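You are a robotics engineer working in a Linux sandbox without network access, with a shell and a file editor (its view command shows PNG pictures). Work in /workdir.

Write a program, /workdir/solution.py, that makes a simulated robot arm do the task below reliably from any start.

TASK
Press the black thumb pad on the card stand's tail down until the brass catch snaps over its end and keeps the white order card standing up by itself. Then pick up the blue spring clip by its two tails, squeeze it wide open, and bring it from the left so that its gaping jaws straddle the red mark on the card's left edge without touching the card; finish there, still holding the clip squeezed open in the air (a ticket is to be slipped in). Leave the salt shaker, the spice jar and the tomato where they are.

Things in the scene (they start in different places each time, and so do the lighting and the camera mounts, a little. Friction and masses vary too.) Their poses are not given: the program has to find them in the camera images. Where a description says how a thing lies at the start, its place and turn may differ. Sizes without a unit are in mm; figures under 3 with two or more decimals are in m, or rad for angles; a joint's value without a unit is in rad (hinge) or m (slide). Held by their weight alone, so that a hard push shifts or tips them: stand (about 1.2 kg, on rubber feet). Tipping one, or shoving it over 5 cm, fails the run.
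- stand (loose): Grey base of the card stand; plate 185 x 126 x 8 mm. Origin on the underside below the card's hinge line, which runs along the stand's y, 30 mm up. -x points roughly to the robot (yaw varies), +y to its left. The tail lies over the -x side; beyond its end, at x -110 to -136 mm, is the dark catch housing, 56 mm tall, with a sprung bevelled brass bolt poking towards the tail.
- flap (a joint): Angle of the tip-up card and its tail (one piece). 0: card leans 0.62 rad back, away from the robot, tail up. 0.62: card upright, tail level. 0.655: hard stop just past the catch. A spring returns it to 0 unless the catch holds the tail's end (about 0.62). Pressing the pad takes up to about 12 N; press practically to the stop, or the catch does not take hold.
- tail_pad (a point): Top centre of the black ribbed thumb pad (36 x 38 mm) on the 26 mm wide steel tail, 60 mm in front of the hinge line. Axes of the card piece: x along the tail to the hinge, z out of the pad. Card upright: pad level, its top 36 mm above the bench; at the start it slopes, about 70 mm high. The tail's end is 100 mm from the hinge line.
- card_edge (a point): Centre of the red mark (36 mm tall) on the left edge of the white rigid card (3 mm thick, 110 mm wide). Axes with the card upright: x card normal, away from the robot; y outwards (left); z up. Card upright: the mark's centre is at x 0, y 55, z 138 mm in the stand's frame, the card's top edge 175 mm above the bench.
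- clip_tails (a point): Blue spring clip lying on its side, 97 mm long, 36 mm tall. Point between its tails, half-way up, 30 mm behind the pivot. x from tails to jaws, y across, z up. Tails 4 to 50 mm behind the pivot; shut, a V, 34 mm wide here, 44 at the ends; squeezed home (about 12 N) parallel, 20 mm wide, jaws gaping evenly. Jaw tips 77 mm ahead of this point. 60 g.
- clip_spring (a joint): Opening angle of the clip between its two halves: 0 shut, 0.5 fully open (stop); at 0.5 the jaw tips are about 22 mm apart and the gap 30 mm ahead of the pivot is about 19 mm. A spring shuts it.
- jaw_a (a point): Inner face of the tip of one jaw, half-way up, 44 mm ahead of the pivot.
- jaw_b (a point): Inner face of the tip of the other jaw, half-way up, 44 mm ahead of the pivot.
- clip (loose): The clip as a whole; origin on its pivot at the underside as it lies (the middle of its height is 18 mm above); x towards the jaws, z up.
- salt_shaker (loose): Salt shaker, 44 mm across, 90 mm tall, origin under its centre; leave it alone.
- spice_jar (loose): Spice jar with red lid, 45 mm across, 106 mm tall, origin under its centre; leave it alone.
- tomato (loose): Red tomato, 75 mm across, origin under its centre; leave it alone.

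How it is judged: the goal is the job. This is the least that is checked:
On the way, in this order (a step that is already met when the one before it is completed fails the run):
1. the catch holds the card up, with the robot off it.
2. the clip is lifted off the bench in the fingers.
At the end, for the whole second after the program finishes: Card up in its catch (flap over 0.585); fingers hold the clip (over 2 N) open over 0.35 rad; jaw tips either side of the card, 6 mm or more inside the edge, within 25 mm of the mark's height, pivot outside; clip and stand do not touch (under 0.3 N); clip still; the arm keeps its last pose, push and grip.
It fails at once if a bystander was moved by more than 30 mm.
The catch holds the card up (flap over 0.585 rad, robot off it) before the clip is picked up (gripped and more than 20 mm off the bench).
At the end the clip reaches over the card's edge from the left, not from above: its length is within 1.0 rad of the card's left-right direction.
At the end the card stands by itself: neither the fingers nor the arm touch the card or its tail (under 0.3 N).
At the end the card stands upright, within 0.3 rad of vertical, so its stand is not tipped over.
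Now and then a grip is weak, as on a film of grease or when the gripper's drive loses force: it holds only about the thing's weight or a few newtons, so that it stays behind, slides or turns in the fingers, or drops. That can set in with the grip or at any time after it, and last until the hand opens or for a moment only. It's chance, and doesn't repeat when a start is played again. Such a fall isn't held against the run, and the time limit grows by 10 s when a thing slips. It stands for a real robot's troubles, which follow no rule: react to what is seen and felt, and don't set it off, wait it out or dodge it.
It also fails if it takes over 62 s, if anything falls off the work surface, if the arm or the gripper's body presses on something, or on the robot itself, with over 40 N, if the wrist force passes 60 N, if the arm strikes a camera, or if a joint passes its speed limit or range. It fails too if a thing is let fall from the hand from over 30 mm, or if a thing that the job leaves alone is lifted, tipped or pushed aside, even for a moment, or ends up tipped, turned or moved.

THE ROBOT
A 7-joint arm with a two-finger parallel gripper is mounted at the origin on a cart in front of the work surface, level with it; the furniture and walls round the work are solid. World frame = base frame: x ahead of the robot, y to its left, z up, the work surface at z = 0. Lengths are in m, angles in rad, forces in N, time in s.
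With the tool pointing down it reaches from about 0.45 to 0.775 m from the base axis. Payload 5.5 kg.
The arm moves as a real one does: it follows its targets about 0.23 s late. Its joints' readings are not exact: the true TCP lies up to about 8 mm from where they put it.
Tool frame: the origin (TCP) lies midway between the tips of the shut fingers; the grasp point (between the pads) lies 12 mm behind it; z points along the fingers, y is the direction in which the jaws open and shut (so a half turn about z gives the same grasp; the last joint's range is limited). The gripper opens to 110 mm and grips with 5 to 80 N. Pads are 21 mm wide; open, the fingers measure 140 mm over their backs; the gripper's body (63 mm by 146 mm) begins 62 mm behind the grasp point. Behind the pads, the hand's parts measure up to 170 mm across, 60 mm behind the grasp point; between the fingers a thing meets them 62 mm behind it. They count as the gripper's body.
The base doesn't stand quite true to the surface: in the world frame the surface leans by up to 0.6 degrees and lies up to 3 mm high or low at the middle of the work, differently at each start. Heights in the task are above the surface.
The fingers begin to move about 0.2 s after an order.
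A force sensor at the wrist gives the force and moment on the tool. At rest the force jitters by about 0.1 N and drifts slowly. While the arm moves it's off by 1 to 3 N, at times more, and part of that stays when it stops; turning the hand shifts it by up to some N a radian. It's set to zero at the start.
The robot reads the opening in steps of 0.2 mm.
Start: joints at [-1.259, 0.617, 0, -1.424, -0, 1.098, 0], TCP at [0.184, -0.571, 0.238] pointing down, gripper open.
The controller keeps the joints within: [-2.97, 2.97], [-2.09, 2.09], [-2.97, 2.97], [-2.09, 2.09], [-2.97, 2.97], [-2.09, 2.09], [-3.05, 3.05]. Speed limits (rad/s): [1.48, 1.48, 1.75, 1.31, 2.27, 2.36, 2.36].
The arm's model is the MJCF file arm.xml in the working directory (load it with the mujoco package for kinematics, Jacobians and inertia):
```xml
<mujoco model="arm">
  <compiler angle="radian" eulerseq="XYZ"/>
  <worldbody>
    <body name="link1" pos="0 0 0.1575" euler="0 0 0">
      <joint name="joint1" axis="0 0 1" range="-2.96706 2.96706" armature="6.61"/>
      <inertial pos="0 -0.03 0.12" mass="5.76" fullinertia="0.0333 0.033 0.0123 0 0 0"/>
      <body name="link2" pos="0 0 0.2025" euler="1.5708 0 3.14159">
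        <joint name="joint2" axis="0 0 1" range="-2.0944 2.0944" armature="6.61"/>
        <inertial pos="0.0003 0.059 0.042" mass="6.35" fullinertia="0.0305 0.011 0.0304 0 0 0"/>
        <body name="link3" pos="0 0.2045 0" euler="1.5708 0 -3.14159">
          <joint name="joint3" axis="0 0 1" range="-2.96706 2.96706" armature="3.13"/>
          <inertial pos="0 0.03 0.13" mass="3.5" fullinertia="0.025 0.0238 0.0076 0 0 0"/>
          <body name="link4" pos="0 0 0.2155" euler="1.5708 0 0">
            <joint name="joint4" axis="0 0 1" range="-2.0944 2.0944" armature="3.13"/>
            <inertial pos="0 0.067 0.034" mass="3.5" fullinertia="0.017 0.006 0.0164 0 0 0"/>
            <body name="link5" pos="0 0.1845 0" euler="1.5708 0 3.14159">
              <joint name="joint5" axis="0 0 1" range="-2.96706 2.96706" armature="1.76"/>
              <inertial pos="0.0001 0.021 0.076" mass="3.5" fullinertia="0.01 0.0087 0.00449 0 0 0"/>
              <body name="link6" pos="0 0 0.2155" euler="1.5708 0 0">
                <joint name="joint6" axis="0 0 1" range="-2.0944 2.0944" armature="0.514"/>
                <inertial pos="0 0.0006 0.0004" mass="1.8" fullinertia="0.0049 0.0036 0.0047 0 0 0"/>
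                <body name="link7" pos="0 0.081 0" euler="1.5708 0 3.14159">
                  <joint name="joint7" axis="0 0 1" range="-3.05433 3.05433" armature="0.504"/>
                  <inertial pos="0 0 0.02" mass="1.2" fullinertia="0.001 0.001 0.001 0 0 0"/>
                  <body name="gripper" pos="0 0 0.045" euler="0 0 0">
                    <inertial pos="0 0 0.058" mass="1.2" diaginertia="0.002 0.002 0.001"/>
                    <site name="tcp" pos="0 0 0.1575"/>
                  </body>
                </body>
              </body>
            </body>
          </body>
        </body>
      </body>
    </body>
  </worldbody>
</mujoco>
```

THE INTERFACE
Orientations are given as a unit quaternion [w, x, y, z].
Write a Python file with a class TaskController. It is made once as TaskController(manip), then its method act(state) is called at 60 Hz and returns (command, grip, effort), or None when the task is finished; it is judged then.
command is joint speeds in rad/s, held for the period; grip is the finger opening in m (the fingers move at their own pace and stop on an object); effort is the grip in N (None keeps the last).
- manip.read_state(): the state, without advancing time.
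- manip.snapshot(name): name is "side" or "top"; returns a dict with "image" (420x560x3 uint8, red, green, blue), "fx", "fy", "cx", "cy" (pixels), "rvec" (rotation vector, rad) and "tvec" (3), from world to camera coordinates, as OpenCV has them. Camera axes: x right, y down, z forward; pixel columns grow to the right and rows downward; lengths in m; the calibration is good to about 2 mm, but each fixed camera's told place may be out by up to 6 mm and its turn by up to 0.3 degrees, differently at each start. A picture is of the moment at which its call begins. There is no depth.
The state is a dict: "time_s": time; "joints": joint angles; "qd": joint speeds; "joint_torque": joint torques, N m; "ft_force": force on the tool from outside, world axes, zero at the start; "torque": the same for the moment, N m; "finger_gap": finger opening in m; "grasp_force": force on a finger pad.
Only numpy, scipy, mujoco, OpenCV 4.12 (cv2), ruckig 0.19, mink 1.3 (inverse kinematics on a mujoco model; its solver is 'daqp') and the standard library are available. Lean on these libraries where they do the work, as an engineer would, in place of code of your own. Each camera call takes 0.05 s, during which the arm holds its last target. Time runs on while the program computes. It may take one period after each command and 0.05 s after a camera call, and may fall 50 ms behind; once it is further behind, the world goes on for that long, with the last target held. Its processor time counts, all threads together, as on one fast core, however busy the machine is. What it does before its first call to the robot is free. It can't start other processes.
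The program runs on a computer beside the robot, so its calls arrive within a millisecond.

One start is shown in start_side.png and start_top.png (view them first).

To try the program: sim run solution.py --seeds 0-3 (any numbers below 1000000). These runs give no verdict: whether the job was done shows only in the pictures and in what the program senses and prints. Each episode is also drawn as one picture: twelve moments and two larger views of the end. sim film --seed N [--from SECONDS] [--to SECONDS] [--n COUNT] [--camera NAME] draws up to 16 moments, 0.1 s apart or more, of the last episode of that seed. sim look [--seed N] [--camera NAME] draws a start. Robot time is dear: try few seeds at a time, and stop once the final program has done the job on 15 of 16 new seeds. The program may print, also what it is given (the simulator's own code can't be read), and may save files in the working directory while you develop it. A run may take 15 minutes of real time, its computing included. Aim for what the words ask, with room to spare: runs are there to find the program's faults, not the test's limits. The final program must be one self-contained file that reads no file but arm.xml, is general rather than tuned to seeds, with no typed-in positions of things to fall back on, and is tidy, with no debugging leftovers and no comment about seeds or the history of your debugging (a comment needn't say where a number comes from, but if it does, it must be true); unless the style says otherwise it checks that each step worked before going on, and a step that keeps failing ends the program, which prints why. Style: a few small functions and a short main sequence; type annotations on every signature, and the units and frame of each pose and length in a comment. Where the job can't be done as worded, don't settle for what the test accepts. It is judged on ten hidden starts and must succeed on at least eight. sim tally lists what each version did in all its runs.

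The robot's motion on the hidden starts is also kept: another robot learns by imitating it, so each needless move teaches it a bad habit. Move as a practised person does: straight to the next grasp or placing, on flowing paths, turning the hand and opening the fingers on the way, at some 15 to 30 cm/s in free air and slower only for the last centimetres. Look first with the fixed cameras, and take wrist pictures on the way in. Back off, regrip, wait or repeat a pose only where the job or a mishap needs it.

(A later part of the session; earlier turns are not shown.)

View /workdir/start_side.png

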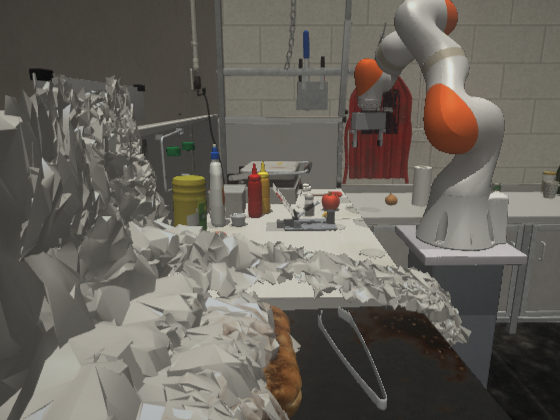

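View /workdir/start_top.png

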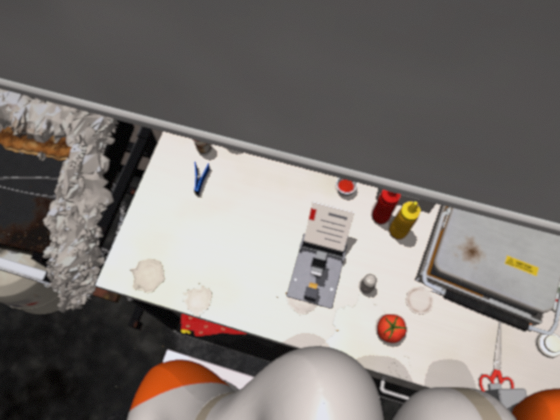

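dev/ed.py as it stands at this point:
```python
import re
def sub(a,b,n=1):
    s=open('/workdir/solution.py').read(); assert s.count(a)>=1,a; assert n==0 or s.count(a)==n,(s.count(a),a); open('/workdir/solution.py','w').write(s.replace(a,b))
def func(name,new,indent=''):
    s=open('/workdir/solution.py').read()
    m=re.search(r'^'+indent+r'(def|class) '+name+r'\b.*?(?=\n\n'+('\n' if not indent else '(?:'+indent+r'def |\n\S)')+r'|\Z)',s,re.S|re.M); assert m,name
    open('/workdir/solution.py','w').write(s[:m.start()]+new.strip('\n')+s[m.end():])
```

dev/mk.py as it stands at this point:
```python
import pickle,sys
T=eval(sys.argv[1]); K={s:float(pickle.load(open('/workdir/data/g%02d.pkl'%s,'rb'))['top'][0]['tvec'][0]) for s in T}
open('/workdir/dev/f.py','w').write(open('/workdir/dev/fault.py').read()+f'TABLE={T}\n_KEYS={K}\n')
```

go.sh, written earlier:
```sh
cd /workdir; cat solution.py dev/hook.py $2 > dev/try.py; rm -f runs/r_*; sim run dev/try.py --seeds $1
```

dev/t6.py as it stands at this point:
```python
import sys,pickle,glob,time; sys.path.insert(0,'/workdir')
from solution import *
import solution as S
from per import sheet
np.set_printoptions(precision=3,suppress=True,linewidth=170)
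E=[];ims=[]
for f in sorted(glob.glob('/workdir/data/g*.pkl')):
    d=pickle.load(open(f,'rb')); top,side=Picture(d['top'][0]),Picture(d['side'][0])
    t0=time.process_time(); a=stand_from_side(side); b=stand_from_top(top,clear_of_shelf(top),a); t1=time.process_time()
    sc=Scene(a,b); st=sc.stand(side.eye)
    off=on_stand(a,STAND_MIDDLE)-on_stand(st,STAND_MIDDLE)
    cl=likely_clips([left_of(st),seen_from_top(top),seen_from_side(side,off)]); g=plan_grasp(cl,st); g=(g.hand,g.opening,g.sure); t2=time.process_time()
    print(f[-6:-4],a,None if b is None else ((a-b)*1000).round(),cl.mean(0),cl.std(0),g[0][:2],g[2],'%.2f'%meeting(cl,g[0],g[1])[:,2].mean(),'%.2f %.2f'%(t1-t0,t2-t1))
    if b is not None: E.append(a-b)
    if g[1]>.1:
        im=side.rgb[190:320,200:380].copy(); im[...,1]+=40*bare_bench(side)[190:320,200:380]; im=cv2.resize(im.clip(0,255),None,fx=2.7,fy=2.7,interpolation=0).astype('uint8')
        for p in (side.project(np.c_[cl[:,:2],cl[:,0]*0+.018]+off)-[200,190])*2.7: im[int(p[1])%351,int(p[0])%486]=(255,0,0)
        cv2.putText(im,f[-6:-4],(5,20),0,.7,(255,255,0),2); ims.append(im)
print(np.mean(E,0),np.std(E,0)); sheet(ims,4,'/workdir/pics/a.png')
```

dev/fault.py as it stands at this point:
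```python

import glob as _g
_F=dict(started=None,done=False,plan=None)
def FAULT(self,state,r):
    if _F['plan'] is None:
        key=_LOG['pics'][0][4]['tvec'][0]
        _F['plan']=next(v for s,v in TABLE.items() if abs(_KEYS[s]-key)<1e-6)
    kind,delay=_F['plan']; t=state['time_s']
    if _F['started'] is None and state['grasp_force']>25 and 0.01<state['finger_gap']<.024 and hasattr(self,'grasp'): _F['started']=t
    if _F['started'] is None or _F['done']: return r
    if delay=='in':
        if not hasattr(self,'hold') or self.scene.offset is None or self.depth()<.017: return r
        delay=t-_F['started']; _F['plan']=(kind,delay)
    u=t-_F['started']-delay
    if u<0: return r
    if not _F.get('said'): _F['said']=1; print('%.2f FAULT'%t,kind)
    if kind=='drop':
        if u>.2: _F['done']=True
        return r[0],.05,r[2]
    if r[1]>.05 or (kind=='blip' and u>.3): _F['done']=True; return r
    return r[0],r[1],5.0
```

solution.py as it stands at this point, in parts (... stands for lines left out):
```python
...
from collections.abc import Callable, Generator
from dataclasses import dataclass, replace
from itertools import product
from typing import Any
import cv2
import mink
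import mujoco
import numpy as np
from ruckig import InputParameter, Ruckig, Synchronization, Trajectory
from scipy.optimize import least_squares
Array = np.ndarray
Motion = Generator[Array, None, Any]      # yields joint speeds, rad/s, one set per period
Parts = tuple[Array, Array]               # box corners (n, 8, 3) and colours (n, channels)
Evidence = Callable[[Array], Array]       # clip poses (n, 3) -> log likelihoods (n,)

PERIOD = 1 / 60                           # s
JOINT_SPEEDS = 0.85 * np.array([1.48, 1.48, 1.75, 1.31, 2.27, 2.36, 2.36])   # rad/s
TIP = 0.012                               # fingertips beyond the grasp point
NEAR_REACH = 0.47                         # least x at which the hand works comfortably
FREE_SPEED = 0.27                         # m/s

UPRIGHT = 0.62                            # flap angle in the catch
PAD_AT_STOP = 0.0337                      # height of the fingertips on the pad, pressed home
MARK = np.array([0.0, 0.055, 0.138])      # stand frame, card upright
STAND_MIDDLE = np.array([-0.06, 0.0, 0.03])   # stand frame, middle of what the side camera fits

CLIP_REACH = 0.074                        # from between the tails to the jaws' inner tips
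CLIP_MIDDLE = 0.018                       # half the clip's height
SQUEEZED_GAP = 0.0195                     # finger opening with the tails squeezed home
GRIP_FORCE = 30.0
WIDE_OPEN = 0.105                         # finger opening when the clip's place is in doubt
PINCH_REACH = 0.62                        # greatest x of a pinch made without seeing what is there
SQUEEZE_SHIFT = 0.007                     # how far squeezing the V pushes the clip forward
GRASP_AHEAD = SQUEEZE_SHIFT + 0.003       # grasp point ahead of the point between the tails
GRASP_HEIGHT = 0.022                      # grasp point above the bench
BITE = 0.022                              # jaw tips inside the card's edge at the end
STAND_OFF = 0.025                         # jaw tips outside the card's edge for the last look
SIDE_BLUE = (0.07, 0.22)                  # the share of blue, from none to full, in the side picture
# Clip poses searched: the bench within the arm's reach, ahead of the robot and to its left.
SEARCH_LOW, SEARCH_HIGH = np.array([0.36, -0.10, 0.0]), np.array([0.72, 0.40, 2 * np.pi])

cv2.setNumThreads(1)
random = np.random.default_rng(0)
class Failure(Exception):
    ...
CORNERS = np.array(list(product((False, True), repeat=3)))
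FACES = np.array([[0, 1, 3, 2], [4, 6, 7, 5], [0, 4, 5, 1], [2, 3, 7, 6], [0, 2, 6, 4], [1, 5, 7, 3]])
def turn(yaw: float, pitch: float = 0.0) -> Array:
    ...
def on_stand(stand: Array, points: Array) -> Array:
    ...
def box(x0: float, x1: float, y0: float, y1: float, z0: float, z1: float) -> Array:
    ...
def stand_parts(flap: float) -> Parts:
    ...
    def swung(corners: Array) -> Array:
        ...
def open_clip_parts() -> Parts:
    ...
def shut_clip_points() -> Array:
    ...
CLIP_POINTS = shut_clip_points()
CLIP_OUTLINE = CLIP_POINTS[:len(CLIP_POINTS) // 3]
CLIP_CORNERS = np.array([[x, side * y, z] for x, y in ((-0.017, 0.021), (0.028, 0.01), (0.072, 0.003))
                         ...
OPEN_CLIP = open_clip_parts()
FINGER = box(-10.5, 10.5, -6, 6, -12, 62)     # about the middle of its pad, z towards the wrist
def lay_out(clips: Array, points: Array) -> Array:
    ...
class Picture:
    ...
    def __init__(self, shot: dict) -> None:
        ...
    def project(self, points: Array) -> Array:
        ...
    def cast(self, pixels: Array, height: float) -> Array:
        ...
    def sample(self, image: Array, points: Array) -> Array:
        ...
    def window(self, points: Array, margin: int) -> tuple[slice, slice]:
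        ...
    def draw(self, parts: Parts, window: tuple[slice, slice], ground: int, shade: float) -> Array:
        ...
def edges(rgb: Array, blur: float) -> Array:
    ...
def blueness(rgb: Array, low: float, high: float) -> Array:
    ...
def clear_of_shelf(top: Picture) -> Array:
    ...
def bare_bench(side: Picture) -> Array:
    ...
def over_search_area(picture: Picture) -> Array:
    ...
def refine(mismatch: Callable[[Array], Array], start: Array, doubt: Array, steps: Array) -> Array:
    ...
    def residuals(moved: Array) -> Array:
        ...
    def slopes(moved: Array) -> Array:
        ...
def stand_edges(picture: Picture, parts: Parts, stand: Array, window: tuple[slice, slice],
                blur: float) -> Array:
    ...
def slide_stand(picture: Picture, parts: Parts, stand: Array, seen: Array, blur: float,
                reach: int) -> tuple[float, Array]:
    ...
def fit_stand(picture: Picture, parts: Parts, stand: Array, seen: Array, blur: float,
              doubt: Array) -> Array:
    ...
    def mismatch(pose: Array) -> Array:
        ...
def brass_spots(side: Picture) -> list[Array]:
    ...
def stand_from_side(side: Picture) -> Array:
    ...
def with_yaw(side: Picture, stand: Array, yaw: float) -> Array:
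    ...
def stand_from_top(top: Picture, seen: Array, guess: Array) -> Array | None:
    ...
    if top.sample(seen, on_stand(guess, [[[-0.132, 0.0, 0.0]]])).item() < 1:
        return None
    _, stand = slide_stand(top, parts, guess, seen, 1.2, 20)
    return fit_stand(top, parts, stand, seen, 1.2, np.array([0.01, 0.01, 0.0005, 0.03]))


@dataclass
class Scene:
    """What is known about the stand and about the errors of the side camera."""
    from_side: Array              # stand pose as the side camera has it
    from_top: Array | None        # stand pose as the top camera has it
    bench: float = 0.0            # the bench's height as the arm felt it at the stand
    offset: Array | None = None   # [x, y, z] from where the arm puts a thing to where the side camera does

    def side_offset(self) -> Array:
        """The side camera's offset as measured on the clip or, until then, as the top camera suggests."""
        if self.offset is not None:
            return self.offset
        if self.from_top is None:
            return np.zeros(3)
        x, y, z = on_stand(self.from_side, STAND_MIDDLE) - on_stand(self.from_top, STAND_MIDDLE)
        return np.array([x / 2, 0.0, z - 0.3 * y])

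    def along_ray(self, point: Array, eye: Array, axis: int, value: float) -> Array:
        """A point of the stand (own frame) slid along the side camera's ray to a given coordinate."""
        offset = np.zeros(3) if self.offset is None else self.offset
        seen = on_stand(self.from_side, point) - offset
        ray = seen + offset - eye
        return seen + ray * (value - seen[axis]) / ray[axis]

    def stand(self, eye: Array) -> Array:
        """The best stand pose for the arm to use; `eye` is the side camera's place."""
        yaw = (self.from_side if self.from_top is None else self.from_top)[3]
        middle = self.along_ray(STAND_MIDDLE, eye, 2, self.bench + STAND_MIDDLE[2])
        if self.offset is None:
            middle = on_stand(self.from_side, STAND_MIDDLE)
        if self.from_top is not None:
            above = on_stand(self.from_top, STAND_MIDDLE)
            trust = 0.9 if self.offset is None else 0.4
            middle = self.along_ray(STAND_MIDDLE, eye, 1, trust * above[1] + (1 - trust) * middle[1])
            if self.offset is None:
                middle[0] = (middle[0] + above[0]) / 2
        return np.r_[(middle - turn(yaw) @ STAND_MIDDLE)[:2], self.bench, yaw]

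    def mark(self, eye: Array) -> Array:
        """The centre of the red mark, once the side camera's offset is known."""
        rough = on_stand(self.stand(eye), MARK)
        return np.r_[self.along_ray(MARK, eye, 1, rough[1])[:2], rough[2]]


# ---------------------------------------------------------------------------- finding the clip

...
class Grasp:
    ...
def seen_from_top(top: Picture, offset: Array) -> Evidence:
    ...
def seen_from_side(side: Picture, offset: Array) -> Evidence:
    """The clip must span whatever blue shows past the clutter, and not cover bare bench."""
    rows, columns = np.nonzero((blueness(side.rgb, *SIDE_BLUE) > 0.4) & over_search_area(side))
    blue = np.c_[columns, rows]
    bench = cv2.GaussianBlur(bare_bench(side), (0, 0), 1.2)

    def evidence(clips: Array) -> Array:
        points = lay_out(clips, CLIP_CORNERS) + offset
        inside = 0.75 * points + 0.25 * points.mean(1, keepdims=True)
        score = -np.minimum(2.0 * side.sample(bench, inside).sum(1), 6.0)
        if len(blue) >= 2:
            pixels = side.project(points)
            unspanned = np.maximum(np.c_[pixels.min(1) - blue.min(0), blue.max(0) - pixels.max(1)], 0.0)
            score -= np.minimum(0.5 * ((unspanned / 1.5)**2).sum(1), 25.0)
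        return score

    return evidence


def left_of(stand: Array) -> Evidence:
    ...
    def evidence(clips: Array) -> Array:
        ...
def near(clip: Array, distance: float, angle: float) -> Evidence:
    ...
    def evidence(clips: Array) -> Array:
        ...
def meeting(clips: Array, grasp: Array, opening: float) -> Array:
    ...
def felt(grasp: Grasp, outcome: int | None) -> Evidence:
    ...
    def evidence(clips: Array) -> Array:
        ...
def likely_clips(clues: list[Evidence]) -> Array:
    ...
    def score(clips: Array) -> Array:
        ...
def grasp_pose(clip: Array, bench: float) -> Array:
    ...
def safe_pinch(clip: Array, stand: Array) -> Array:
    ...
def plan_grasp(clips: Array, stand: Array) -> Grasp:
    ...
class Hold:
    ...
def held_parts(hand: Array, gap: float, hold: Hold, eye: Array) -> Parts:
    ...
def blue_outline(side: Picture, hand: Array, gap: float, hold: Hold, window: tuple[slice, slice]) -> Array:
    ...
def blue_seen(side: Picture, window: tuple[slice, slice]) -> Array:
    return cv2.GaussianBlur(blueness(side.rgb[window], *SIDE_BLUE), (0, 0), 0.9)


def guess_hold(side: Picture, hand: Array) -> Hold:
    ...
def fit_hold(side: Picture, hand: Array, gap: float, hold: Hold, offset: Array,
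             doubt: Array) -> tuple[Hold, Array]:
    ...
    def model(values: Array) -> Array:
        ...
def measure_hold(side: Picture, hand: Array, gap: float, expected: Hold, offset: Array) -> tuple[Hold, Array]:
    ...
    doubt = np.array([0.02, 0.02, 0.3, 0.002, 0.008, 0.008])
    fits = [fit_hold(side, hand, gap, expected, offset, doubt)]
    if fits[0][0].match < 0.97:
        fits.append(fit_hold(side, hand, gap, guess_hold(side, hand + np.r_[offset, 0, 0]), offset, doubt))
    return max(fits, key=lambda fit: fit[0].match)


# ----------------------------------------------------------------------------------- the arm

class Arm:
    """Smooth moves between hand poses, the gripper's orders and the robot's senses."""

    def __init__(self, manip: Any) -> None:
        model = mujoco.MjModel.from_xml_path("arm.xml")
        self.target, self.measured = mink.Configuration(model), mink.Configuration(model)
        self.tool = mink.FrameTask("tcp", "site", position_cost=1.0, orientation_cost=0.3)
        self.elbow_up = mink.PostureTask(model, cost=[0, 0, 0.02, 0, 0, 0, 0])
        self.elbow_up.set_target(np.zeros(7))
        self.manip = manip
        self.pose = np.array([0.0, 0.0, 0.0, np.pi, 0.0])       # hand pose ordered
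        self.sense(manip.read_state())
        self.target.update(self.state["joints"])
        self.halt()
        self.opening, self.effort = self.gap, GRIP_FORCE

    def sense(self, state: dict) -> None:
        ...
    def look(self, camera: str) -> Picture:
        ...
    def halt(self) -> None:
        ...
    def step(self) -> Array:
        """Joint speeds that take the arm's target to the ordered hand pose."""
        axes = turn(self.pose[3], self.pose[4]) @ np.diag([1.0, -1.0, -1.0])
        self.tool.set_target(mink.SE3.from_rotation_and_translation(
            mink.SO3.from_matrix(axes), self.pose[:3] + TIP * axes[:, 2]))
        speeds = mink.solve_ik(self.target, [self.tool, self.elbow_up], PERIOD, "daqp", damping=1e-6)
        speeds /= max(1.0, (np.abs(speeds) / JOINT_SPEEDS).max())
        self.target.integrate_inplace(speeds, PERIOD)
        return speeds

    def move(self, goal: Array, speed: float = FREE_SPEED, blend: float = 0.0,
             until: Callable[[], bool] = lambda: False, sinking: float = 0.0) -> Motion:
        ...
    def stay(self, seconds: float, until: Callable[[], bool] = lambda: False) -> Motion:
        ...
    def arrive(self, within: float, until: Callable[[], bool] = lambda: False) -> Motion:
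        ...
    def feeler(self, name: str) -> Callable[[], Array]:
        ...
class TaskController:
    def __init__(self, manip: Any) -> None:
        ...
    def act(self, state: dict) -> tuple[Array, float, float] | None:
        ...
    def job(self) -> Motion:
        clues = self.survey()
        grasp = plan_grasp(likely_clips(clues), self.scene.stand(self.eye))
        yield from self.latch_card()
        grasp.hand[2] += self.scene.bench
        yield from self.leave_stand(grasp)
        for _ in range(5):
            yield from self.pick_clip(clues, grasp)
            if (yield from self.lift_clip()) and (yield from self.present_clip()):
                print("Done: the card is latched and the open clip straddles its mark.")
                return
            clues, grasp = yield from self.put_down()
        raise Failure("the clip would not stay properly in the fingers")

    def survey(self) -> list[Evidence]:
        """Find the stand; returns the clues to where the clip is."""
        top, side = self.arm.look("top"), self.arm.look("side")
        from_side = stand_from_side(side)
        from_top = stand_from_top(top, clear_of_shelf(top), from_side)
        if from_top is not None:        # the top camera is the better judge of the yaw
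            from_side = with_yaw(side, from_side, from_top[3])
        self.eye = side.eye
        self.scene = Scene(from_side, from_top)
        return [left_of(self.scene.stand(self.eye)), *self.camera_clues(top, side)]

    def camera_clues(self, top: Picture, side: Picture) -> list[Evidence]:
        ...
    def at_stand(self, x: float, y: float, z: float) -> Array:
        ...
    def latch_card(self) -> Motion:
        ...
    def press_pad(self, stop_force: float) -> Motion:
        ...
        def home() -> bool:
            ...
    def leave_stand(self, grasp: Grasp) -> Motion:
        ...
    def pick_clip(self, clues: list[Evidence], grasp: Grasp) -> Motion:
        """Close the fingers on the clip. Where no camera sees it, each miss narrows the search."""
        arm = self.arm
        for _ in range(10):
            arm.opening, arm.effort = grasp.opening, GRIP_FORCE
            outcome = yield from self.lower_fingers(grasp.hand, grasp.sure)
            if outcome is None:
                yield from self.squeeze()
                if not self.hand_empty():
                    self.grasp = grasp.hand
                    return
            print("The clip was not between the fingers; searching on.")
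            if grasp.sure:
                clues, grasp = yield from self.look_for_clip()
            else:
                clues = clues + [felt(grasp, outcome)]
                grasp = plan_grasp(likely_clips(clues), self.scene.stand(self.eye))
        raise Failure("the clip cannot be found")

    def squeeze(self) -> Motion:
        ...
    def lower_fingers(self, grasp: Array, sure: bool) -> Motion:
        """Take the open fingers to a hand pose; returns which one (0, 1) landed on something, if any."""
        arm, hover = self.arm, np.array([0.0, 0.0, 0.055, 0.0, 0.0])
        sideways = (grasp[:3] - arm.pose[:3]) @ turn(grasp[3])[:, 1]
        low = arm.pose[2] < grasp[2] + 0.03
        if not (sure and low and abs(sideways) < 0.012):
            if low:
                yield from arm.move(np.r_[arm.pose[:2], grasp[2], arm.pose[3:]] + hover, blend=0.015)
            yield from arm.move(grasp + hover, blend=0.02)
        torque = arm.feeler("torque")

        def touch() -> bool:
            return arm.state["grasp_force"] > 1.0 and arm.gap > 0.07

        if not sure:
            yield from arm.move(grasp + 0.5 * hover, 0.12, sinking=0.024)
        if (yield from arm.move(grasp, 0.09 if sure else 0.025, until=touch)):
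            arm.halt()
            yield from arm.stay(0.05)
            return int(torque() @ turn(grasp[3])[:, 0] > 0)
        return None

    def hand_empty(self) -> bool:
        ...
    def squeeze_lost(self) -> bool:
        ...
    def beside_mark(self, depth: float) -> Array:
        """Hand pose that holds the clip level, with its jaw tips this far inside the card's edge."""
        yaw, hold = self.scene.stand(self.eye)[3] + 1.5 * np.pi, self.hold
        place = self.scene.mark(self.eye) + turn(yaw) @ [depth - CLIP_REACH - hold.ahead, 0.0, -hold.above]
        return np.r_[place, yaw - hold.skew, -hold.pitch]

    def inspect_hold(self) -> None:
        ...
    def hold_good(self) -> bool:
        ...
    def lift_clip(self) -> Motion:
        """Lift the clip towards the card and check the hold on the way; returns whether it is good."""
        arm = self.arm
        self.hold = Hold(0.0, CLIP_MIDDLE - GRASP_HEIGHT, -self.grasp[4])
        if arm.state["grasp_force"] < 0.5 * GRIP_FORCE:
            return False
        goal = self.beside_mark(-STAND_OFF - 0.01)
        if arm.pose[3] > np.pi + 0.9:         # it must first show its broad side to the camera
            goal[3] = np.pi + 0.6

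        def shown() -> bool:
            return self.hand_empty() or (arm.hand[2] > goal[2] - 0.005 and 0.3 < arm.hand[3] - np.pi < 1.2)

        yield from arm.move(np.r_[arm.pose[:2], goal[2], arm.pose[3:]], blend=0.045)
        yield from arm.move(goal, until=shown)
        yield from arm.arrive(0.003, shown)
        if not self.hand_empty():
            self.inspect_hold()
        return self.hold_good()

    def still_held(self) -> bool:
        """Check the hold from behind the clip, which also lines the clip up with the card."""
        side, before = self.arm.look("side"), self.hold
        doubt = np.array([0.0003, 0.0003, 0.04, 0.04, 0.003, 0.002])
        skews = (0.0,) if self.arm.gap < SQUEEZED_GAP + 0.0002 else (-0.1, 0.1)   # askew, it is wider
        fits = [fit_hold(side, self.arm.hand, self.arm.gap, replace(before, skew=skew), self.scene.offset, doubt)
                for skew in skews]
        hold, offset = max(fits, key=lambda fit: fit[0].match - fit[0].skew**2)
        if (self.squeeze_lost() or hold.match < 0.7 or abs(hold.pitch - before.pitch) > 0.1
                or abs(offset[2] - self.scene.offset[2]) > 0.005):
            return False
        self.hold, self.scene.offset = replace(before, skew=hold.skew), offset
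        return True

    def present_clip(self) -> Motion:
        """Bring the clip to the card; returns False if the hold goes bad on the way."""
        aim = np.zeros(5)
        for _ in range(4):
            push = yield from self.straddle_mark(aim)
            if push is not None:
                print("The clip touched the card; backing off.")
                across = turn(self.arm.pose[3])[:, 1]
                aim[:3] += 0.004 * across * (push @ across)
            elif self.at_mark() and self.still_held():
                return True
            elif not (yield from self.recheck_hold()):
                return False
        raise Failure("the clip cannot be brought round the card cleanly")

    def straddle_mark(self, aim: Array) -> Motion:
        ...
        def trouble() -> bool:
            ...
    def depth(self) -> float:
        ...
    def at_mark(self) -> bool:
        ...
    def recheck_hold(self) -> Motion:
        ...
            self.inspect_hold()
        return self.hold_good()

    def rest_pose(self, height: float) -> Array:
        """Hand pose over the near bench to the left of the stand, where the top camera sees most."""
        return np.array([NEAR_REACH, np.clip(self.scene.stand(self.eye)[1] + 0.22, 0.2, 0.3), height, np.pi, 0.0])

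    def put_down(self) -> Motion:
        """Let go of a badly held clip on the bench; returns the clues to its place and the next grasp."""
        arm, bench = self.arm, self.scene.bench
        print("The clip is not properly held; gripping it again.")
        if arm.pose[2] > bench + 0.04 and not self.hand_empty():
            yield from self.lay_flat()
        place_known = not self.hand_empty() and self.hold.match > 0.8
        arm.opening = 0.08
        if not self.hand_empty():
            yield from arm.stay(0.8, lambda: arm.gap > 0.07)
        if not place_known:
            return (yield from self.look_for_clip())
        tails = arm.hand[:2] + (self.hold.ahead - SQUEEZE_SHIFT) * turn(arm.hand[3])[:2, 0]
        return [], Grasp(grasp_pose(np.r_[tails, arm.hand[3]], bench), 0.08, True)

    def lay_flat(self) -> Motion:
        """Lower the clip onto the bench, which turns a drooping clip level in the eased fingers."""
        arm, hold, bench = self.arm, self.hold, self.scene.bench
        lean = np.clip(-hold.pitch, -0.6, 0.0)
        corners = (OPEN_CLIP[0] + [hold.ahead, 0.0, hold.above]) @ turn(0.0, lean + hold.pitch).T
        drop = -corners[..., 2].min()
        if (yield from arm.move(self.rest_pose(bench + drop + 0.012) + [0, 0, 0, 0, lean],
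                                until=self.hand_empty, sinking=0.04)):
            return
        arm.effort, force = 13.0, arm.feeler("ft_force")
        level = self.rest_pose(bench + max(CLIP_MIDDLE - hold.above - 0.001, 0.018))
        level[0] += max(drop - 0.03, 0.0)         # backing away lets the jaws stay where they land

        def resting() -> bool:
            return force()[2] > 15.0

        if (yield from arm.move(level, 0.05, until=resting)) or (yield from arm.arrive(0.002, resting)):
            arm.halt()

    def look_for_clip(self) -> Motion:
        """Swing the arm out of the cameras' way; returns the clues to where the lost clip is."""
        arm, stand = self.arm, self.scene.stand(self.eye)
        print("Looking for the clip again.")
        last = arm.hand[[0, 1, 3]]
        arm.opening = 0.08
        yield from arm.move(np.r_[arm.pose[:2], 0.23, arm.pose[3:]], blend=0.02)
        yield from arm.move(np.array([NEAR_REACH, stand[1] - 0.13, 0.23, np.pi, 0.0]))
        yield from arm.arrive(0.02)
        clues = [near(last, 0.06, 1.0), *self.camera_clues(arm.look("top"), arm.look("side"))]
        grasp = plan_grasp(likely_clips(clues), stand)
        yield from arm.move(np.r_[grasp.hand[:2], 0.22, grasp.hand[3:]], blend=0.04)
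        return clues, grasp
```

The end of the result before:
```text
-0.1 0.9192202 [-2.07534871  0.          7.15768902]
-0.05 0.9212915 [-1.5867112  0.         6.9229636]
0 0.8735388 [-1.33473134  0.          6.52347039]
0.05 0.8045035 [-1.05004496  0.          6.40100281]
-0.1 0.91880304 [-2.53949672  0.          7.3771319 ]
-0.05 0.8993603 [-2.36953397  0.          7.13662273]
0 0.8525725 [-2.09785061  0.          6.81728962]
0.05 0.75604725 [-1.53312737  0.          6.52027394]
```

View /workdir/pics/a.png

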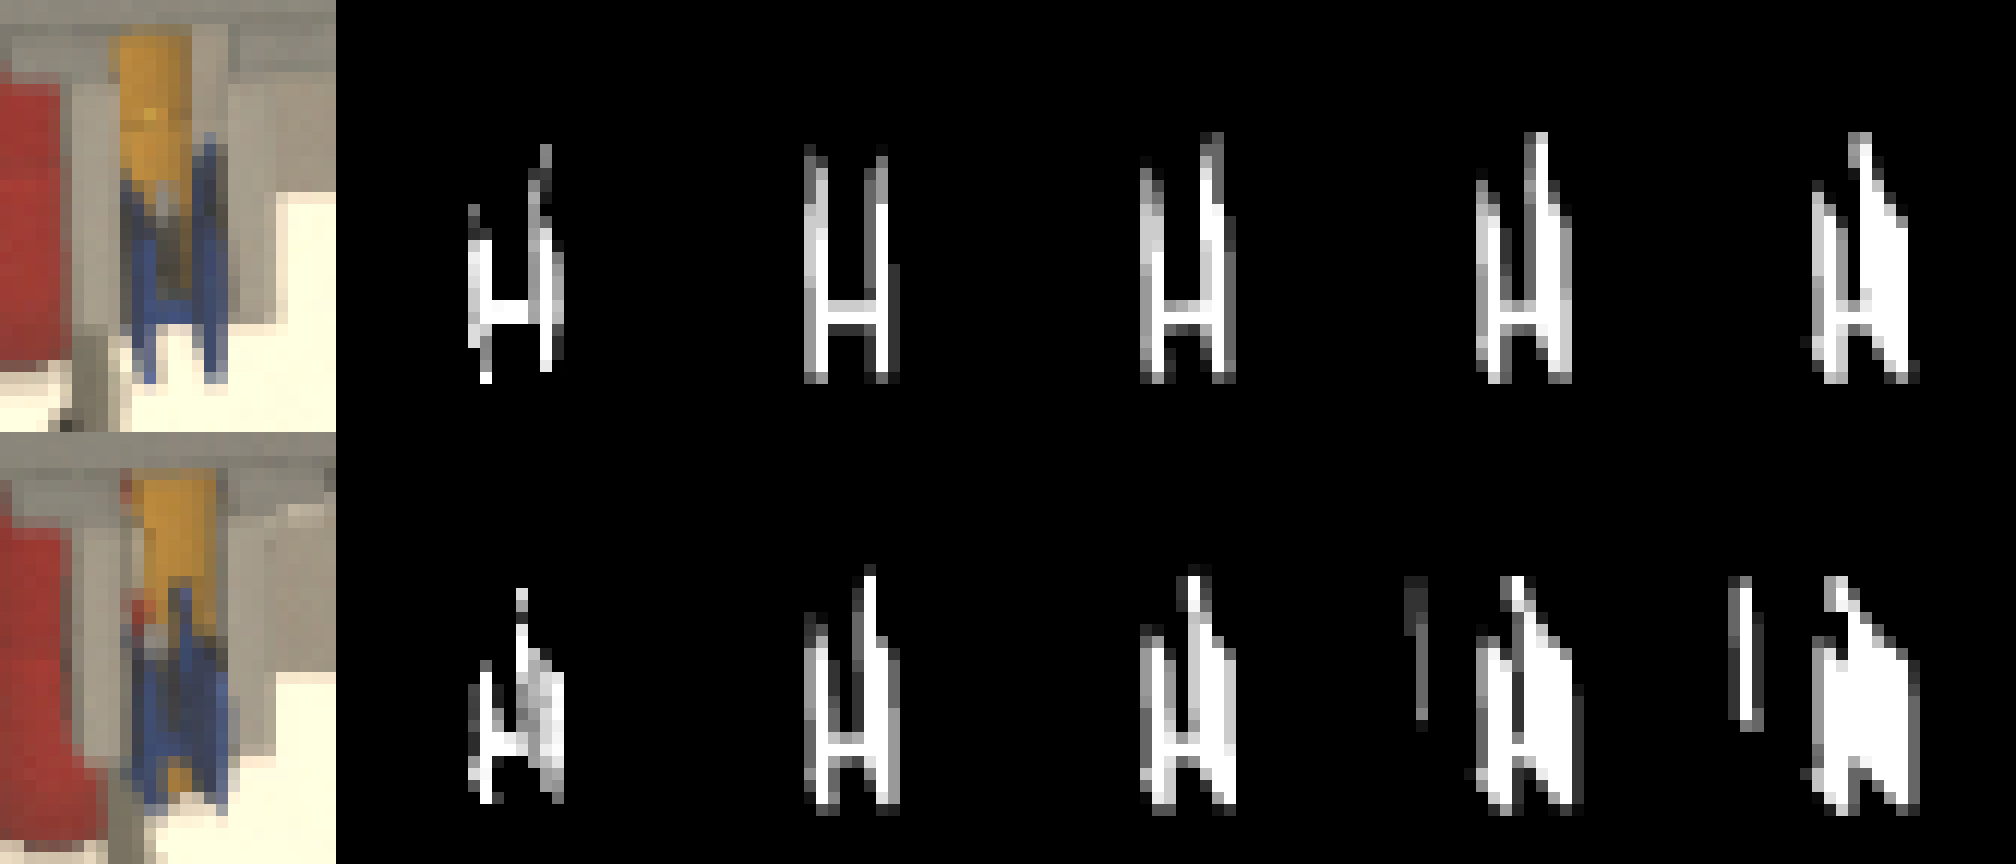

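```bash
cd /workdir/dev; export OMP_NUM_THREADS=1 OPENBLAS_NUM_THREADS=1; cat > re3.py <<'E'
import sys,pickle,glob,time; sys.path.insert(0,'/workdir')
import solution as S
from solution import *; sys.modules['program']=sys.modules['solution']
np.set_printoptions(precision=3,suppress=True,linewidth=200)
C=[]
for f in sorted(glob.glob('/workdir/keep*/r_*')):
    L=pickle.load(open(f,'rb')); ev=dict(L['ev']); prev=None
    for i in sorted(ev):
        cam,t,hand,gap,shot=L['pics'][i]
        if hand[3]<4.25: prev=ev[i]
        elif prev: C.append((Picture(shot),hand,gap,Hold(prev[0].ahead,prev[0].above,prev[0].pitch),prev[1])); prev=None
print(np.array([c[2]*1e3 for c in C]))
for th in ((.07,.22),(.04,.16),(.02,.14),(.04,.11)):
    S.SIDE_BLUE=th; R=[]
    for p,hand,gap,h,off in C:
        r,o=max((fit_hold(p,hand,gap,replace(h,skew=s),off,np.array([0.0003, 0.0003, 0.04, 0.04, 0.003, 0.002])) for s in ((0,) if gap<.0197 else (-.1,.1))),key=lambda x:x[0].match-x[0].skew**2)
        R.append([r.skew,r.match,(o-off)[0]*1e3,(o-off)[2]*1e3])
    print(th); print(np.array(R).T)
E
python re3.py
```

```text
[19.516 19.754 19.516 19.516 19.992 20.944 20.706 20.23  19.516 19.516 19.516 19.516 19.516 19.516]
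(0.07, 0.22)
[[-0.004 -0.032 -0.015  0.014 -0.066 -0.098  0.071 -0.09   0.012 -0.03  -0.068  0.016 -0.001 -0.007]
 [ 0.964  0.985  0.983  0.97   0.962  0.979  0.989  0.963  0.988  0.991  0.928  0.962  0.962  0.97 ]
 [ 0.103 -1.34  -1.051 -2.473 -0.565 -0.711  1.487 -4.566 -1.054 -1.649 -1.344 -0.786 -0.915 -3.044]
 [ 0.127  0.713  0.852  1.686  1.605  2.131  1.053 -0.45   0.745  1.088  1.567  0.884  0.674 -0.347]]
(0.04, 0.16)
[[-0.01  -0.053 -0.022  0.004 -0.063 -0.097  0.079 -0.084 -0.001 -0.037 -0.042 -0.006 -0.007 -0.028]
 [ 0.97   0.984  0.989  0.98   0.965  0.979  0.99   0.968  0.987  0.988  0.959  0.984  0.977  0.985]
 [ 0.095 -1.467 -1.04  -2.481 -0.539 -1.003  1.531 -4.85  -1.226 -1.838 -1.451 -0.883 -0.942 -2.86 ]
 [ 0.177  0.904  0.654  1.528  1.721  2.557  1.211 -0.607  0.706  0.816  1.442  0.7    0.548 -0.325]]
(0.02, 0.14)
[[-0.013 -0.055 -0.016  0.005 -0.059 -0.099  0.092 -0.056 -0.001 -0.038 -0.037 -0.015 -0.019 -0.028]
 [ 0.974  0.984  0.991  0.983  0.965  0.981  0.992  0.969  0.986  0.986  0.97   0.99   0.984  0.991]
 [ 0.09  -1.443 -1.073 -2.694 -0.471 -0.972  1.46  -4.513 -1.262 -1.867 -1.51  -1.295 -0.941 -2.952]
 [ 0.213  1.063  0.493  1.767  1.548  2.534  1.223 -0.419  0.695  0.753  1.544  0.817  0.779  0.02 ]]
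(0.04, 0.11)
[[-0.013 -0.056 -0.017  0.002 -0.057 -0.101  0.092 -0.054 -0.006 -0.041 -0.037 -0.016 -0.011 -0.03 ]
 [ 0.972  0.983  0.992  0.982  0.964  0.982  0.991  0.964  0.984  0.985  0.972  0.988  0.984  0.991]
 [ 0.121 -1.442 -1.078 -2.728 -0.494 -0.91   1.45  -4.505 -1.308 -1.899 -1.582 -1.354 -0.934 -2.866]
 [ 0.215  0.901  0.488  1.809  1.133  2.417  1.157 -0.288  0.665  0.714  1.537  0.842  0.621  0.095]]
```

```bash
cd /workdir/dev; export OMP_NUM_THREADS=1 OPENBLAS_NUM_THREADS=1; cat > e7.py <<'E'
from ed import *
s=open('/workdir/solution.py').read()
s=re.sub(r'SIDE_BLUE = .*\n','',s)
s=s.replace('.stand(self.eye)','.stand()').replace('.mark(self.eye)','.mark()').replace('        self.eye = side.eye\n','').replace('Scene(from_side, from_top)','Scene(side.eye, from_side, from_top)')
open('/workdir/solution.py','w').write(s)
sub("(blueness(side.rgb, *SIDE_BLUE) > 0.4)","(blueness(side.rgb, 0.13, 0.2) > 0)")
sub("blueness(side.rgb[window], *SIDE_BLUE)","blueness(side.rgb[window], 0.04, 0.16)")
func('Scene','''
class Scene:
    """Where the stand is for the arm, from both cameras and from what the arm has felt and shown."""
    eye: Array                    # the side camera's place
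    from_side: Array              # stand pose as the side camera has it
    from_top: Array | None        # stand pose as the top camera has it
    bench: float = 0.0            # the bench's height as felt on the thumb pad
    offset: Array | None = None   # from where the arm has the held clip to where the side camera has it

    def side_offset(self) -> Array:
        """The offset as measured on the clip or, until then, as the two cameras' disagreement suggests."""
        if self.offset is not None:
            return self.offset
        seen = on_stand(self.from_side, STAND_MIDDLE)
        if self.from_top is None:
            return np.array([0.0, 0.0, self.from_side[2] - self.bench])
        above = on_stand(self.from_top, STAND_MIDDLE) + [0.0, 0.0, self.bench]
        apart = self.eye + (seen - self.eye) * (above - self.eye)[1] / (seen - self.eye)[1] - above
        return apart * [0.5, 0.0, 0.9]

    def on_ray(self, point: Array, axis: int, value: float) -> Array:
        """A point of the stand's frame, slid along the side camera's ray until one coordinate has a value."""
        seen = on_stand(self.from_side, point)
        ray, place = seen - self.eye, seen - self.side_offset()
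        return place + ray * (value - place[axis]) / ray[axis]

    def stand(self) -> Array:
        """The stand pose for the arm to use."""
        middle, yaw = self.on_ray(STAND_MIDDLE, 2, self.bench + STAND_MIDDLE[2]), self.from_side[3]
        if self.from_top is not None:
            y = (middle[1] + on_stand(self.from_top, STAND_MIDDLE)[1]) / 2
            middle = self.on_ray(STAND_MIDDLE, 1, y)
        return np.r_[(middle - turn(yaw) @ STAND_MIDDLE)[:2], self.bench, yaw]

    def mark(self) -> Array:
        """The centre of the red mark."""
        rough = on_stand(self.stand(), MARK)
        return np.r_[self.on_ray(MARK, 1, rough[1])[:2], rough[2]]
''')
sub('''        self.manip = manip
''','''        self.limits = [mink.ConfigurationLimit(model, min_distance_from_limits=0.015)]
        self.manip = manip
''')
sub('''        speeds = mink.solve_ik(self.target, [self.tool, self.elbow_up], PERIOD, "daqp", damping=1e-6)''','''        speeds = mink.solve_ik(self.target, [self.tool, self.elbow_up], PERIOD, "daqp", damping=1e-6,
                               limits=self.limits)''')
func('still_held','''
    def still_held(self) -> bool:
        """Check the hold from behind the clip, which also lines the clip up with the card."""
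        side, before = self.arm.look("side"), self.hold
        hold, offset = measure_skew(side, self.arm.hand, self.arm.gap, before, self.scene.offset)
        if (self.squeeze_lost() or hold.match < 0.8 or abs(hold.pitch - before.pitch) > 0.1
                or abs(offset[2] - self.scene.offset[2]) > 0.006):
            return False
        self.hold, self.scene.offset = replace(before, skew=hold.skew), offset
        return True
''','    ')
sub('''

# ----------------------------------------------------------------------------------- the arm''','''

def measure_skew(side: Picture, hand: Array, gap: float, hold: Hold, offset: Array) -> tuple[Hold, Array]:
    """The hold and the offset from a picture from behind. A clip jammed askew widens the finger gap."""
    jam = np.interp(gap - SQUEEZED_GAP, [0.0001, 0.0006], [0.0, 0.09])
    doubt = np.array([0.0003, 0.0003, 0.03, 0.004 + 0.1 * jam, 0.003, 0.002])
    fits = [fit_hold(side, hand, gap, replace(hold, skew=skew), offset, doubt) for skew in {-jam, jam}]
    return max(fits, key=lambda fit: fit[0].match)


# ----------------------------------------------------------------------------------- the arm''')
sub('''        if arm.pose[3] > np.pi + 0.9:         # it must first show its broad side to the camera
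            goal[3] = np.pi + 0.6

        def shown() -> bool:
            return self.hand_empty() or (arm.hand[2] > goal[2] - 0.005 and 0.3 < arm.hand[3] - np.pi < 1.2)
''','''        if abs(arm.pose[3] - END_ON) < 0.7:       # it must first show its broad side to the camera
            goal[3] = END_ON - 0.9

        def shown() -> bool:
            return self.hand_empty() or (arm.hand[2] > goal[2] - 0.005 and 0.4 < abs(arm.hand[3] - END_ON) < 1.27)
''')
sub("self.scene.stand()[3] + 1.5 * np.pi","self.scene.stand()[3] + END_ON")
sub("BITE = 0.022","END_ON = 1.5 * np.pi                      # the yaw of a clip that points to the right, away from the side camera\nBITE = 0.022")
func('put_down','''
    def put_down(self) -> Motion:
        """Let go of a badly held clip on the bench; returns the clues to its place and the next grasp."""
        arm, bench = self.arm, self.scene.bench
        print("The clip is not properly held; gripping it again.")
        gap, firm = arm.gap, arm.state["grasp_force"] > 0.5 * GRIP_FORCE
        if arm.pose[2] > bench + 0.04 and not self.hand_empty():
            yield from self.lay_flat()
        lost, hold, arm.opening = self.hand_empty(), self.hold, 0.08
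        yield from arm.stay(0.8, lambda: lost or arm.gap > 0.07)
        if firm and hold.match < 0.8 and 0.026 < gap < 0.04:
            raise Failure("the clip has fallen on its flat face, where its tails cannot be squeezed")
        if lost or hold.match < 0.8:
            return (yield from self.look_for_clip())
        ahead, yaw = hold.ahead - SQUEEZE_SHIFT, arm.hand[3]
        tails = arm.hand[:2] + ahead * turn(yaw)[:2, 0]
        if firm and gap < SQUEEZED_GAP - 0.001 and hold.ahead > -0.027:     # those were the jaws
            tails, yaw = tails + 0.063 * turn(yaw)[:2, 0], yaw + np.pi
        return [], Grasp(grasp_pose(np.r_[tails, yaw], bench), 0.08, True)
''','    ')
sub('''        arm, hold, bench = self.arm, self.hold, self.scene.bench
        lean =''','''        arm, bench = self.arm, self.scene.bench
        if self.hold.match < 0.9 or self.hold.pitch + self.grasp[4] > 0.2:     # it may still be turning
            if (yield from arm.move(self.rest_pose(bench + 0.15), until=self.hand_empty)):
                return
            self.inspect_hold()
        hold = self.hold
        lean =''')
sub("if not (sure and low and abs(sideways) < 0.012):","if not (sure and low and abs(sideways) < 0.012 and abs(grasp[3] - arm.pose[3]) < 0.2):")
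func('look_for_clip','''
    def look_for_clip(self) -> Motion:
        """Swing the arm out of the cameras' way; returns the clues to the lost clip and the next grasp."""
        arm = self.arm
        print("Looking for the clip again.")
        last = arm.hand[[0, 1, 3]]
        arm.opening = 0.08
        yield from arm.move(np.r_[arm.pose[:2], ASIDE[2], arm.pose[3:]], blend=0.025)
        yield from arm.move(ASIDE, 0.3)
        clues = [near(last, 0.06, 0.7), *self.camera_clues(arm.look("top"), arm.look("side"))]
        grasp = plan_grasp(likely_clips(clues), self.scene.stand())
        yield from arm.move(np.r_[grasp.hand[:2], ASIDE[2], grasp.hand[3:]], 0.3, blend=0.03)
        return clues, grasp
''','    ')
sub("FREE_SPEED = 0.27 ","ASIDE = np.array([0.33, -0.5, 0.24, 2.5, 0.0])   # hand pose at which the arm hides none of the bench\nFREE_SPEED = 0.27 ")
E
python e7.py; sed -i 's/\.stand(self\.eye)/.stand()/' hook.py probe.py; sed -i 's/sc=Scene(a,b); st=sc.stand(side.eye)/sc=Scene(side.eye,a,b); st=sc.stand(); print(st,end=" ")/; s/seen_from_top(top)/seen_from_top(top,0)/' t6.py; python t6.py | head -12
cat >> fault.py <<'E'
_pc=TaskController.pick_clip
def _p(self,clues,grasp):
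    droop=_F['plan'][0]=='droop' and not _F['done']
    if droop: grasp.hand[4]=-_F['plan'][1]; grasp.hand[2]+=.002; print('FAULT droop')
    yield from _pc(self,clues,grasp)
    if droop: self.grasp[4]=0; _F['done']=True
TaskController.pick_clip=_p
E
sed -i "s/    if _F\['started'\] is None or _F\['done'\]: return r/    if _F['started'] is None or _F['done'] or kind=='droop': return r/" fault.py
python mk.py "{10:('droop',0.85),7:('drop',2.4),25:('drop',1.0),52:('drop',1.7)}"; sh go.sh 10,7,25,52 dev/f.py | grep -v "^ *fit"
```

```text
[ 0.54  -0.046  0.    -0.074] 00 [ 0.538 -0.03  -0.002 -0.074] [-4. 17. -1. -8.] [0.53  0.341 3.198] [0.002 0.001 0.023] [0.52  0.341] True 1.00 0.42 0.61
[0.64  0.084 0.    0.197] 01 [ 0.642  0.077 -0.     0.197] [  4.  -8.  -0. -16.] [0.527 0.201 2.767] [0.001 0.001 0.03 ] [0.518 0.205] True 1.00 0.35 0.36
[ 0.533  0.008  0.    -0.21 ] 02 [ 0.536  0.035 -0.001 -0.21 ] [ 3. 28. -1. -1.] [0.597 0.171 2.27 ] [0.001 0.001 0.028] [0.591 0.178] True 1.00 0.50 0.25
[0.627 0.002 0.    0.011] 03 [ 0.627 -0.003 -0.     0.011] [ -2.  -7.  -0. -24.] [0.491 0.305 2.621] [0.002 0.001 0.028] [0.482 0.31 ] True 1.00 0.40 0.18
[ 0.6   -0.119  0.    -0.212] 04 [ 0.605 -0.114 -0.002 -0.212] [11.  6. -2. -1.] [0.545 0.259 3.216] [0.002 0.007 0.126] [0.535 0.258] True 1.00 0.45 0.16
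[ 0.55  -0.129  0.    -0.111] 05 [ 0.553 -0.115 -0.    -0.111] [ 5. 16. -0. 15.] [0.431 0.163 2.473] [0.001 0.001 0.018] [0.423 0.169] True 1.00 0.49 0.20
[ 0.581 -0.126  0.    -0.079] 06 [ 0.579 -0.114  0.003 -0.079] [ -3.  11.   3. -20.] [0.655 0.276 2.749] [0.003 0.006 0.112] [0.646 0.28 ] True 1.00 0.50 0.15
[ 0.503 -0.069  0.    -0.144] 07 [ 0.504 -0.066  0.001 -0.144] [  1.   3.   1. -12.] [0.525 0.312 3.405] [0.002 0.002 0.051] [0.516 0.309] True 1.00 0.37 0.15
[0.63  0.    0.    0.103] 08 [ 0.629 -0.018  0.001  0.103] [ -2. -20.   1. -30.] [0.501 0.225 2.993] [0.002 0.001 0.018] [0.491 0.226] True 1.00 0.41 0.14
[ 0.61  -0.055  0.     0.123] 09 [ 0.61  -0.033 -0.006  0.123] [-0. 24. -6. -3.] [0.671 0.214 3.361] [0.002 0.001 0.015] [0.661 0.212] True 1.00 0.47 0.15
[ 0.599 -0.054  0.    -0.188] 10 [ 0.6   -0.04   0.    -0.188] [ 2. 15.  0. -6.] [0.5   0.197 3.558] [0.001 0.001 0.013] [0.491 0.193] True 1.00 0.57 0.19
[ 0.539 -0.156  0.    -0.215] 11 [ 0.55  -0.15  -0.    -0.215] [22.  7. -0. 22.] [0.515 0.229 2.841] [0.001 0.001 0.025] [0.505 0.232] True 1.00 0.39 0.16
seed 10: ran (20.65 s, 1.08 s of it while the program computed)
  peaks (forces smoothed over 0.04 s; joint_speed as a share of its limit): {'wrist_N': 29.68, 'joint_speed': 0.71}
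  printed:
    0.05 survey  [ 0.6004 -0.0402 -0.0001 -0.1791] [ 0.5983 -0.0542 -0.     -0.1791]
      plan [0.4914 0.1931 0.022  3.5554 0.    ] 0.08 True [0.0012 0.0008 0.014 ]
    FAULT droop
    10.51 inspect_hold  gap 19.5 a -2.8 h -4.2 p 0.840 s 0.000 m 0.93 off None stand [ 0.5992 -0.0532  0.0019 -0.1791]
    The clip is not properly held; gripping it again.
    11.87 inspect_hold  gap 19.5 a -1.2 h -3.6 p 0.868 s -0.000 m 1.00 off None stand [ 0.5992 -0.0532  0.0019 -0.1791]
    16.85 inspect_hold  gap 19.5 a -4.6 h -1.2 p 0.009 s 0.001 m 0.98 off [ 2.8891  0.     -4.4845] stand [ 0.5972 -0.0514  0.0019 -0.1791]
    17.82 still_held True gap 19.5 a -4.6 h -1.2 p 0.009 s 0.005 m 0.98 off [ 2.0065  0.     -4.1508] stand [ 0.5981 -0.0508  0.0019 -0.1791]
    19.20 still_held True gap 19.5 a -4.6 h -1.2 p 0.009 s 0.005 m 0.98 off [ 1.0055  0.     -3.8131] stand [ 0.5991 -0.0503  0.0019 -0.1791]
    Done: the card is latched and the open clip straddles its mark.
    bench 0.0019
seed 7: ran (29.13 s, 0.75 s of it while the program computed)
  peaks (forces smoothed over 0.04 s; joint_speed as a share of its limit): {'wrist_N': 31.47, 'joint_speed': 0.75}
  printed:
    0.05 survey  [ 0.504  -0.0648  0.0007 -0.1349] [ 0.5029 -0.0687 -0.0001 -0.1345]
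      plan [0.5158 0.3091 0.022  3.3974 0.    ] 0.08 True [0.0023 0.0024 0.0499]
    9.81 inspect_hold  gap 19.8 a -0.4 h -0.2 p 0.028 s -0.002 m 0.98 off [3.5132 0.     1.0092] stand [ 0.5005 -0.0647  0.0009 -0.1349]
    10.78 still_held True gap 19.8 a -0.4 h -0.2 p 0.028 s -0.028 m 0.98 off [1.6091 0.     2.8042] stand [ 0.5027 -0.0617  0.0009 -0.1349]
    11.19 FAULT drop
    The clip is not properly held; gripping it again.
    Looking for the clip again.
      plan [0.5259 0.07   0.0229 4.8563 0.    ] 0.105 True [0.0051 0.0131 0.3557]
    21.28 inspect_hold  gap 20.5 a -15.3 h -0.2 p 0.075 s -0.002 m 0.99 off [1.6091 0.     2.8042] stand [ 0.5027 -0.0617  0.0009 -0.1349]
    The clip is not properly held; gripping it again.
    25.33 inspect_hold  gap 19.5 a -3.2 h -1.1 p 0.036 s 0.001 m 0.98 off [2.3807 0.     0.3956] stand [ 0.5016 -0.0657  0.0009 -0.1349]
    26.30 still_held True gap 19.5 a -3.2 h -1.1 p 0.036 s -0.000 m 0.98 off [1.9871 0.     2.0251] stand [ 0.5022 -0.063   0.0009 -0.1349]
    27.68 still_held True gap 19.5 a -3.2 h -1.1 p 0.036 s 0.001 m 0.98 off [1.9458 0.     2.2637] stand [ 0.5023 -0.0626  0.0009 -0.1349]
    Done: the card is latched and the open clip straddles its mark.
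    bench 0.0009
seed 25: ran (24.39 s, 0.86 s of it while the program computed)
  peaks (forces smoothed over 0.04 s; joint_speed as a share of its limit): {'wrist_N': 27.12, 'joint_speed': 0.81}
  printed:
    0.05 survey  [ 0.5417 -0.1528 -0.0022 -0.0688] [ 0.5396 -0.1551 -0.0001 -0.069 ]
      plan [0.5038 0.2653 0.022  3.2632 0.    ] 0.08 True [0.0016 0.0007 0.021 ]
    9.53 FAULT drop
    9.56 inspect_hold  gap 19.8 a -11.1 h -4.1 p 0.018 s 0.000 m 0.99 off [-2.4854  0.     -0.3536] stand [ 0.5444 -0.1483  0.0016 -0.0688]
    9.76 inspect_hold  gap 24.8 a -12.0 h -4.0 p 0.023 s 0.001 m 0.99 off [-2.4854  0.     -0.3536] stand [ 0.5444 -0.1483  0.0016 -0.0688]
    The clip is not properly held; gripping it again.
    Looking for the clip again.
      plan [0.5746 0.1154 0.0236 3.2228 0.1434] 0.08 True [0.0101 0.0013 0.5596]
    19.71 inspect_hold  gap 35.5 a -8.4 h -5.8 p 0.072 s 0.001 m 0.70 off [-2.4854  0.     -0.3536] stand [ 0.5444 -0.1483  0.0016 -0.0688]
    The clip is not properly held; gripping it again.
    21.21 inspect_hold  gap 35.5 a -9.7 h -5.7 p 0.054 s 0.000 m 0.75 off [-2.4854  0.     -0.3536] stand [ 0.5444 -0.1483  0.0016 -0.0688]
    Stopped: the clip has fallen on its flat face, where its tails cannot be squeezed.
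    bench 0.0016
seed 52: ran (24.52 s, 0.92 s of it while the program computed)
  peaks (forces smoothed over 0.04 s; joint_speed as a share of its limit): {'wrist_N': 29.48, 'joint_speed': 0.78}
  printed:
    0.05 survey  [ 0.5748 -0.0825  0.004  -0.2534] [ 0.5745 -0.0953 -0.0002 -0.2531]
      plan [0.559  0.2421 0.022  2.8553 0.0501] 0.08 True [0.0012 0.0007 0.0236]
    10.09 inspect_hold  gap 20.7 a 0.3 h -3.3 p -0.026 s 0.000 m 0.99 off [-0.3726  0.      4.0278] stand [ 0.5749 -0.0893 -0.0003 -0.2534]
    10.47 FAULT drop
    The clip is not properly held; gripping it again.
    Looking for the clip again.
      plan [0.6307 0.0672 0.0217 4.269  0.    ] 0.08 True [0.0012 0.0021 0.0308]
    20.62 inspect_hold  gap 19.5 a -13.1 h -0.8 p 0.042 s 0.000 m 0.99 off [-2.7681  0.      2.4784] stand [ 0.5772 -0.0918 -0.0003 -0.2534]
    21.69 still_held True gap 19.5 a -13.1 h -0.8 p 0.042 s -0.004 m 0.99 off [-3.351   0.      3.5808] stand [ 0.5779 -0.09   -0.0003 -0.2534]
    23.07 still_held True gap 19.5 a -13.1 h -0.8 p 0.042 s -0.002 m 0.99 off [-3.3386  0.      3.5866] stand [ 0.5778 -0.09   -0.0003 -0.2534]
    Done: the card is latched and the open clip straddles its mark.
    bench -0.0003
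seed 7 drawn, picture: /workdir/pics/film_58_7.png
seed 10 drawn, picture: /workdir/pics/film_58_10.png
seed 25 drawn, picture: /workdir/pics/film_58_25.png
seed 52 drawn, picture: /workdir/pics/film_58_52.png
4 run
```

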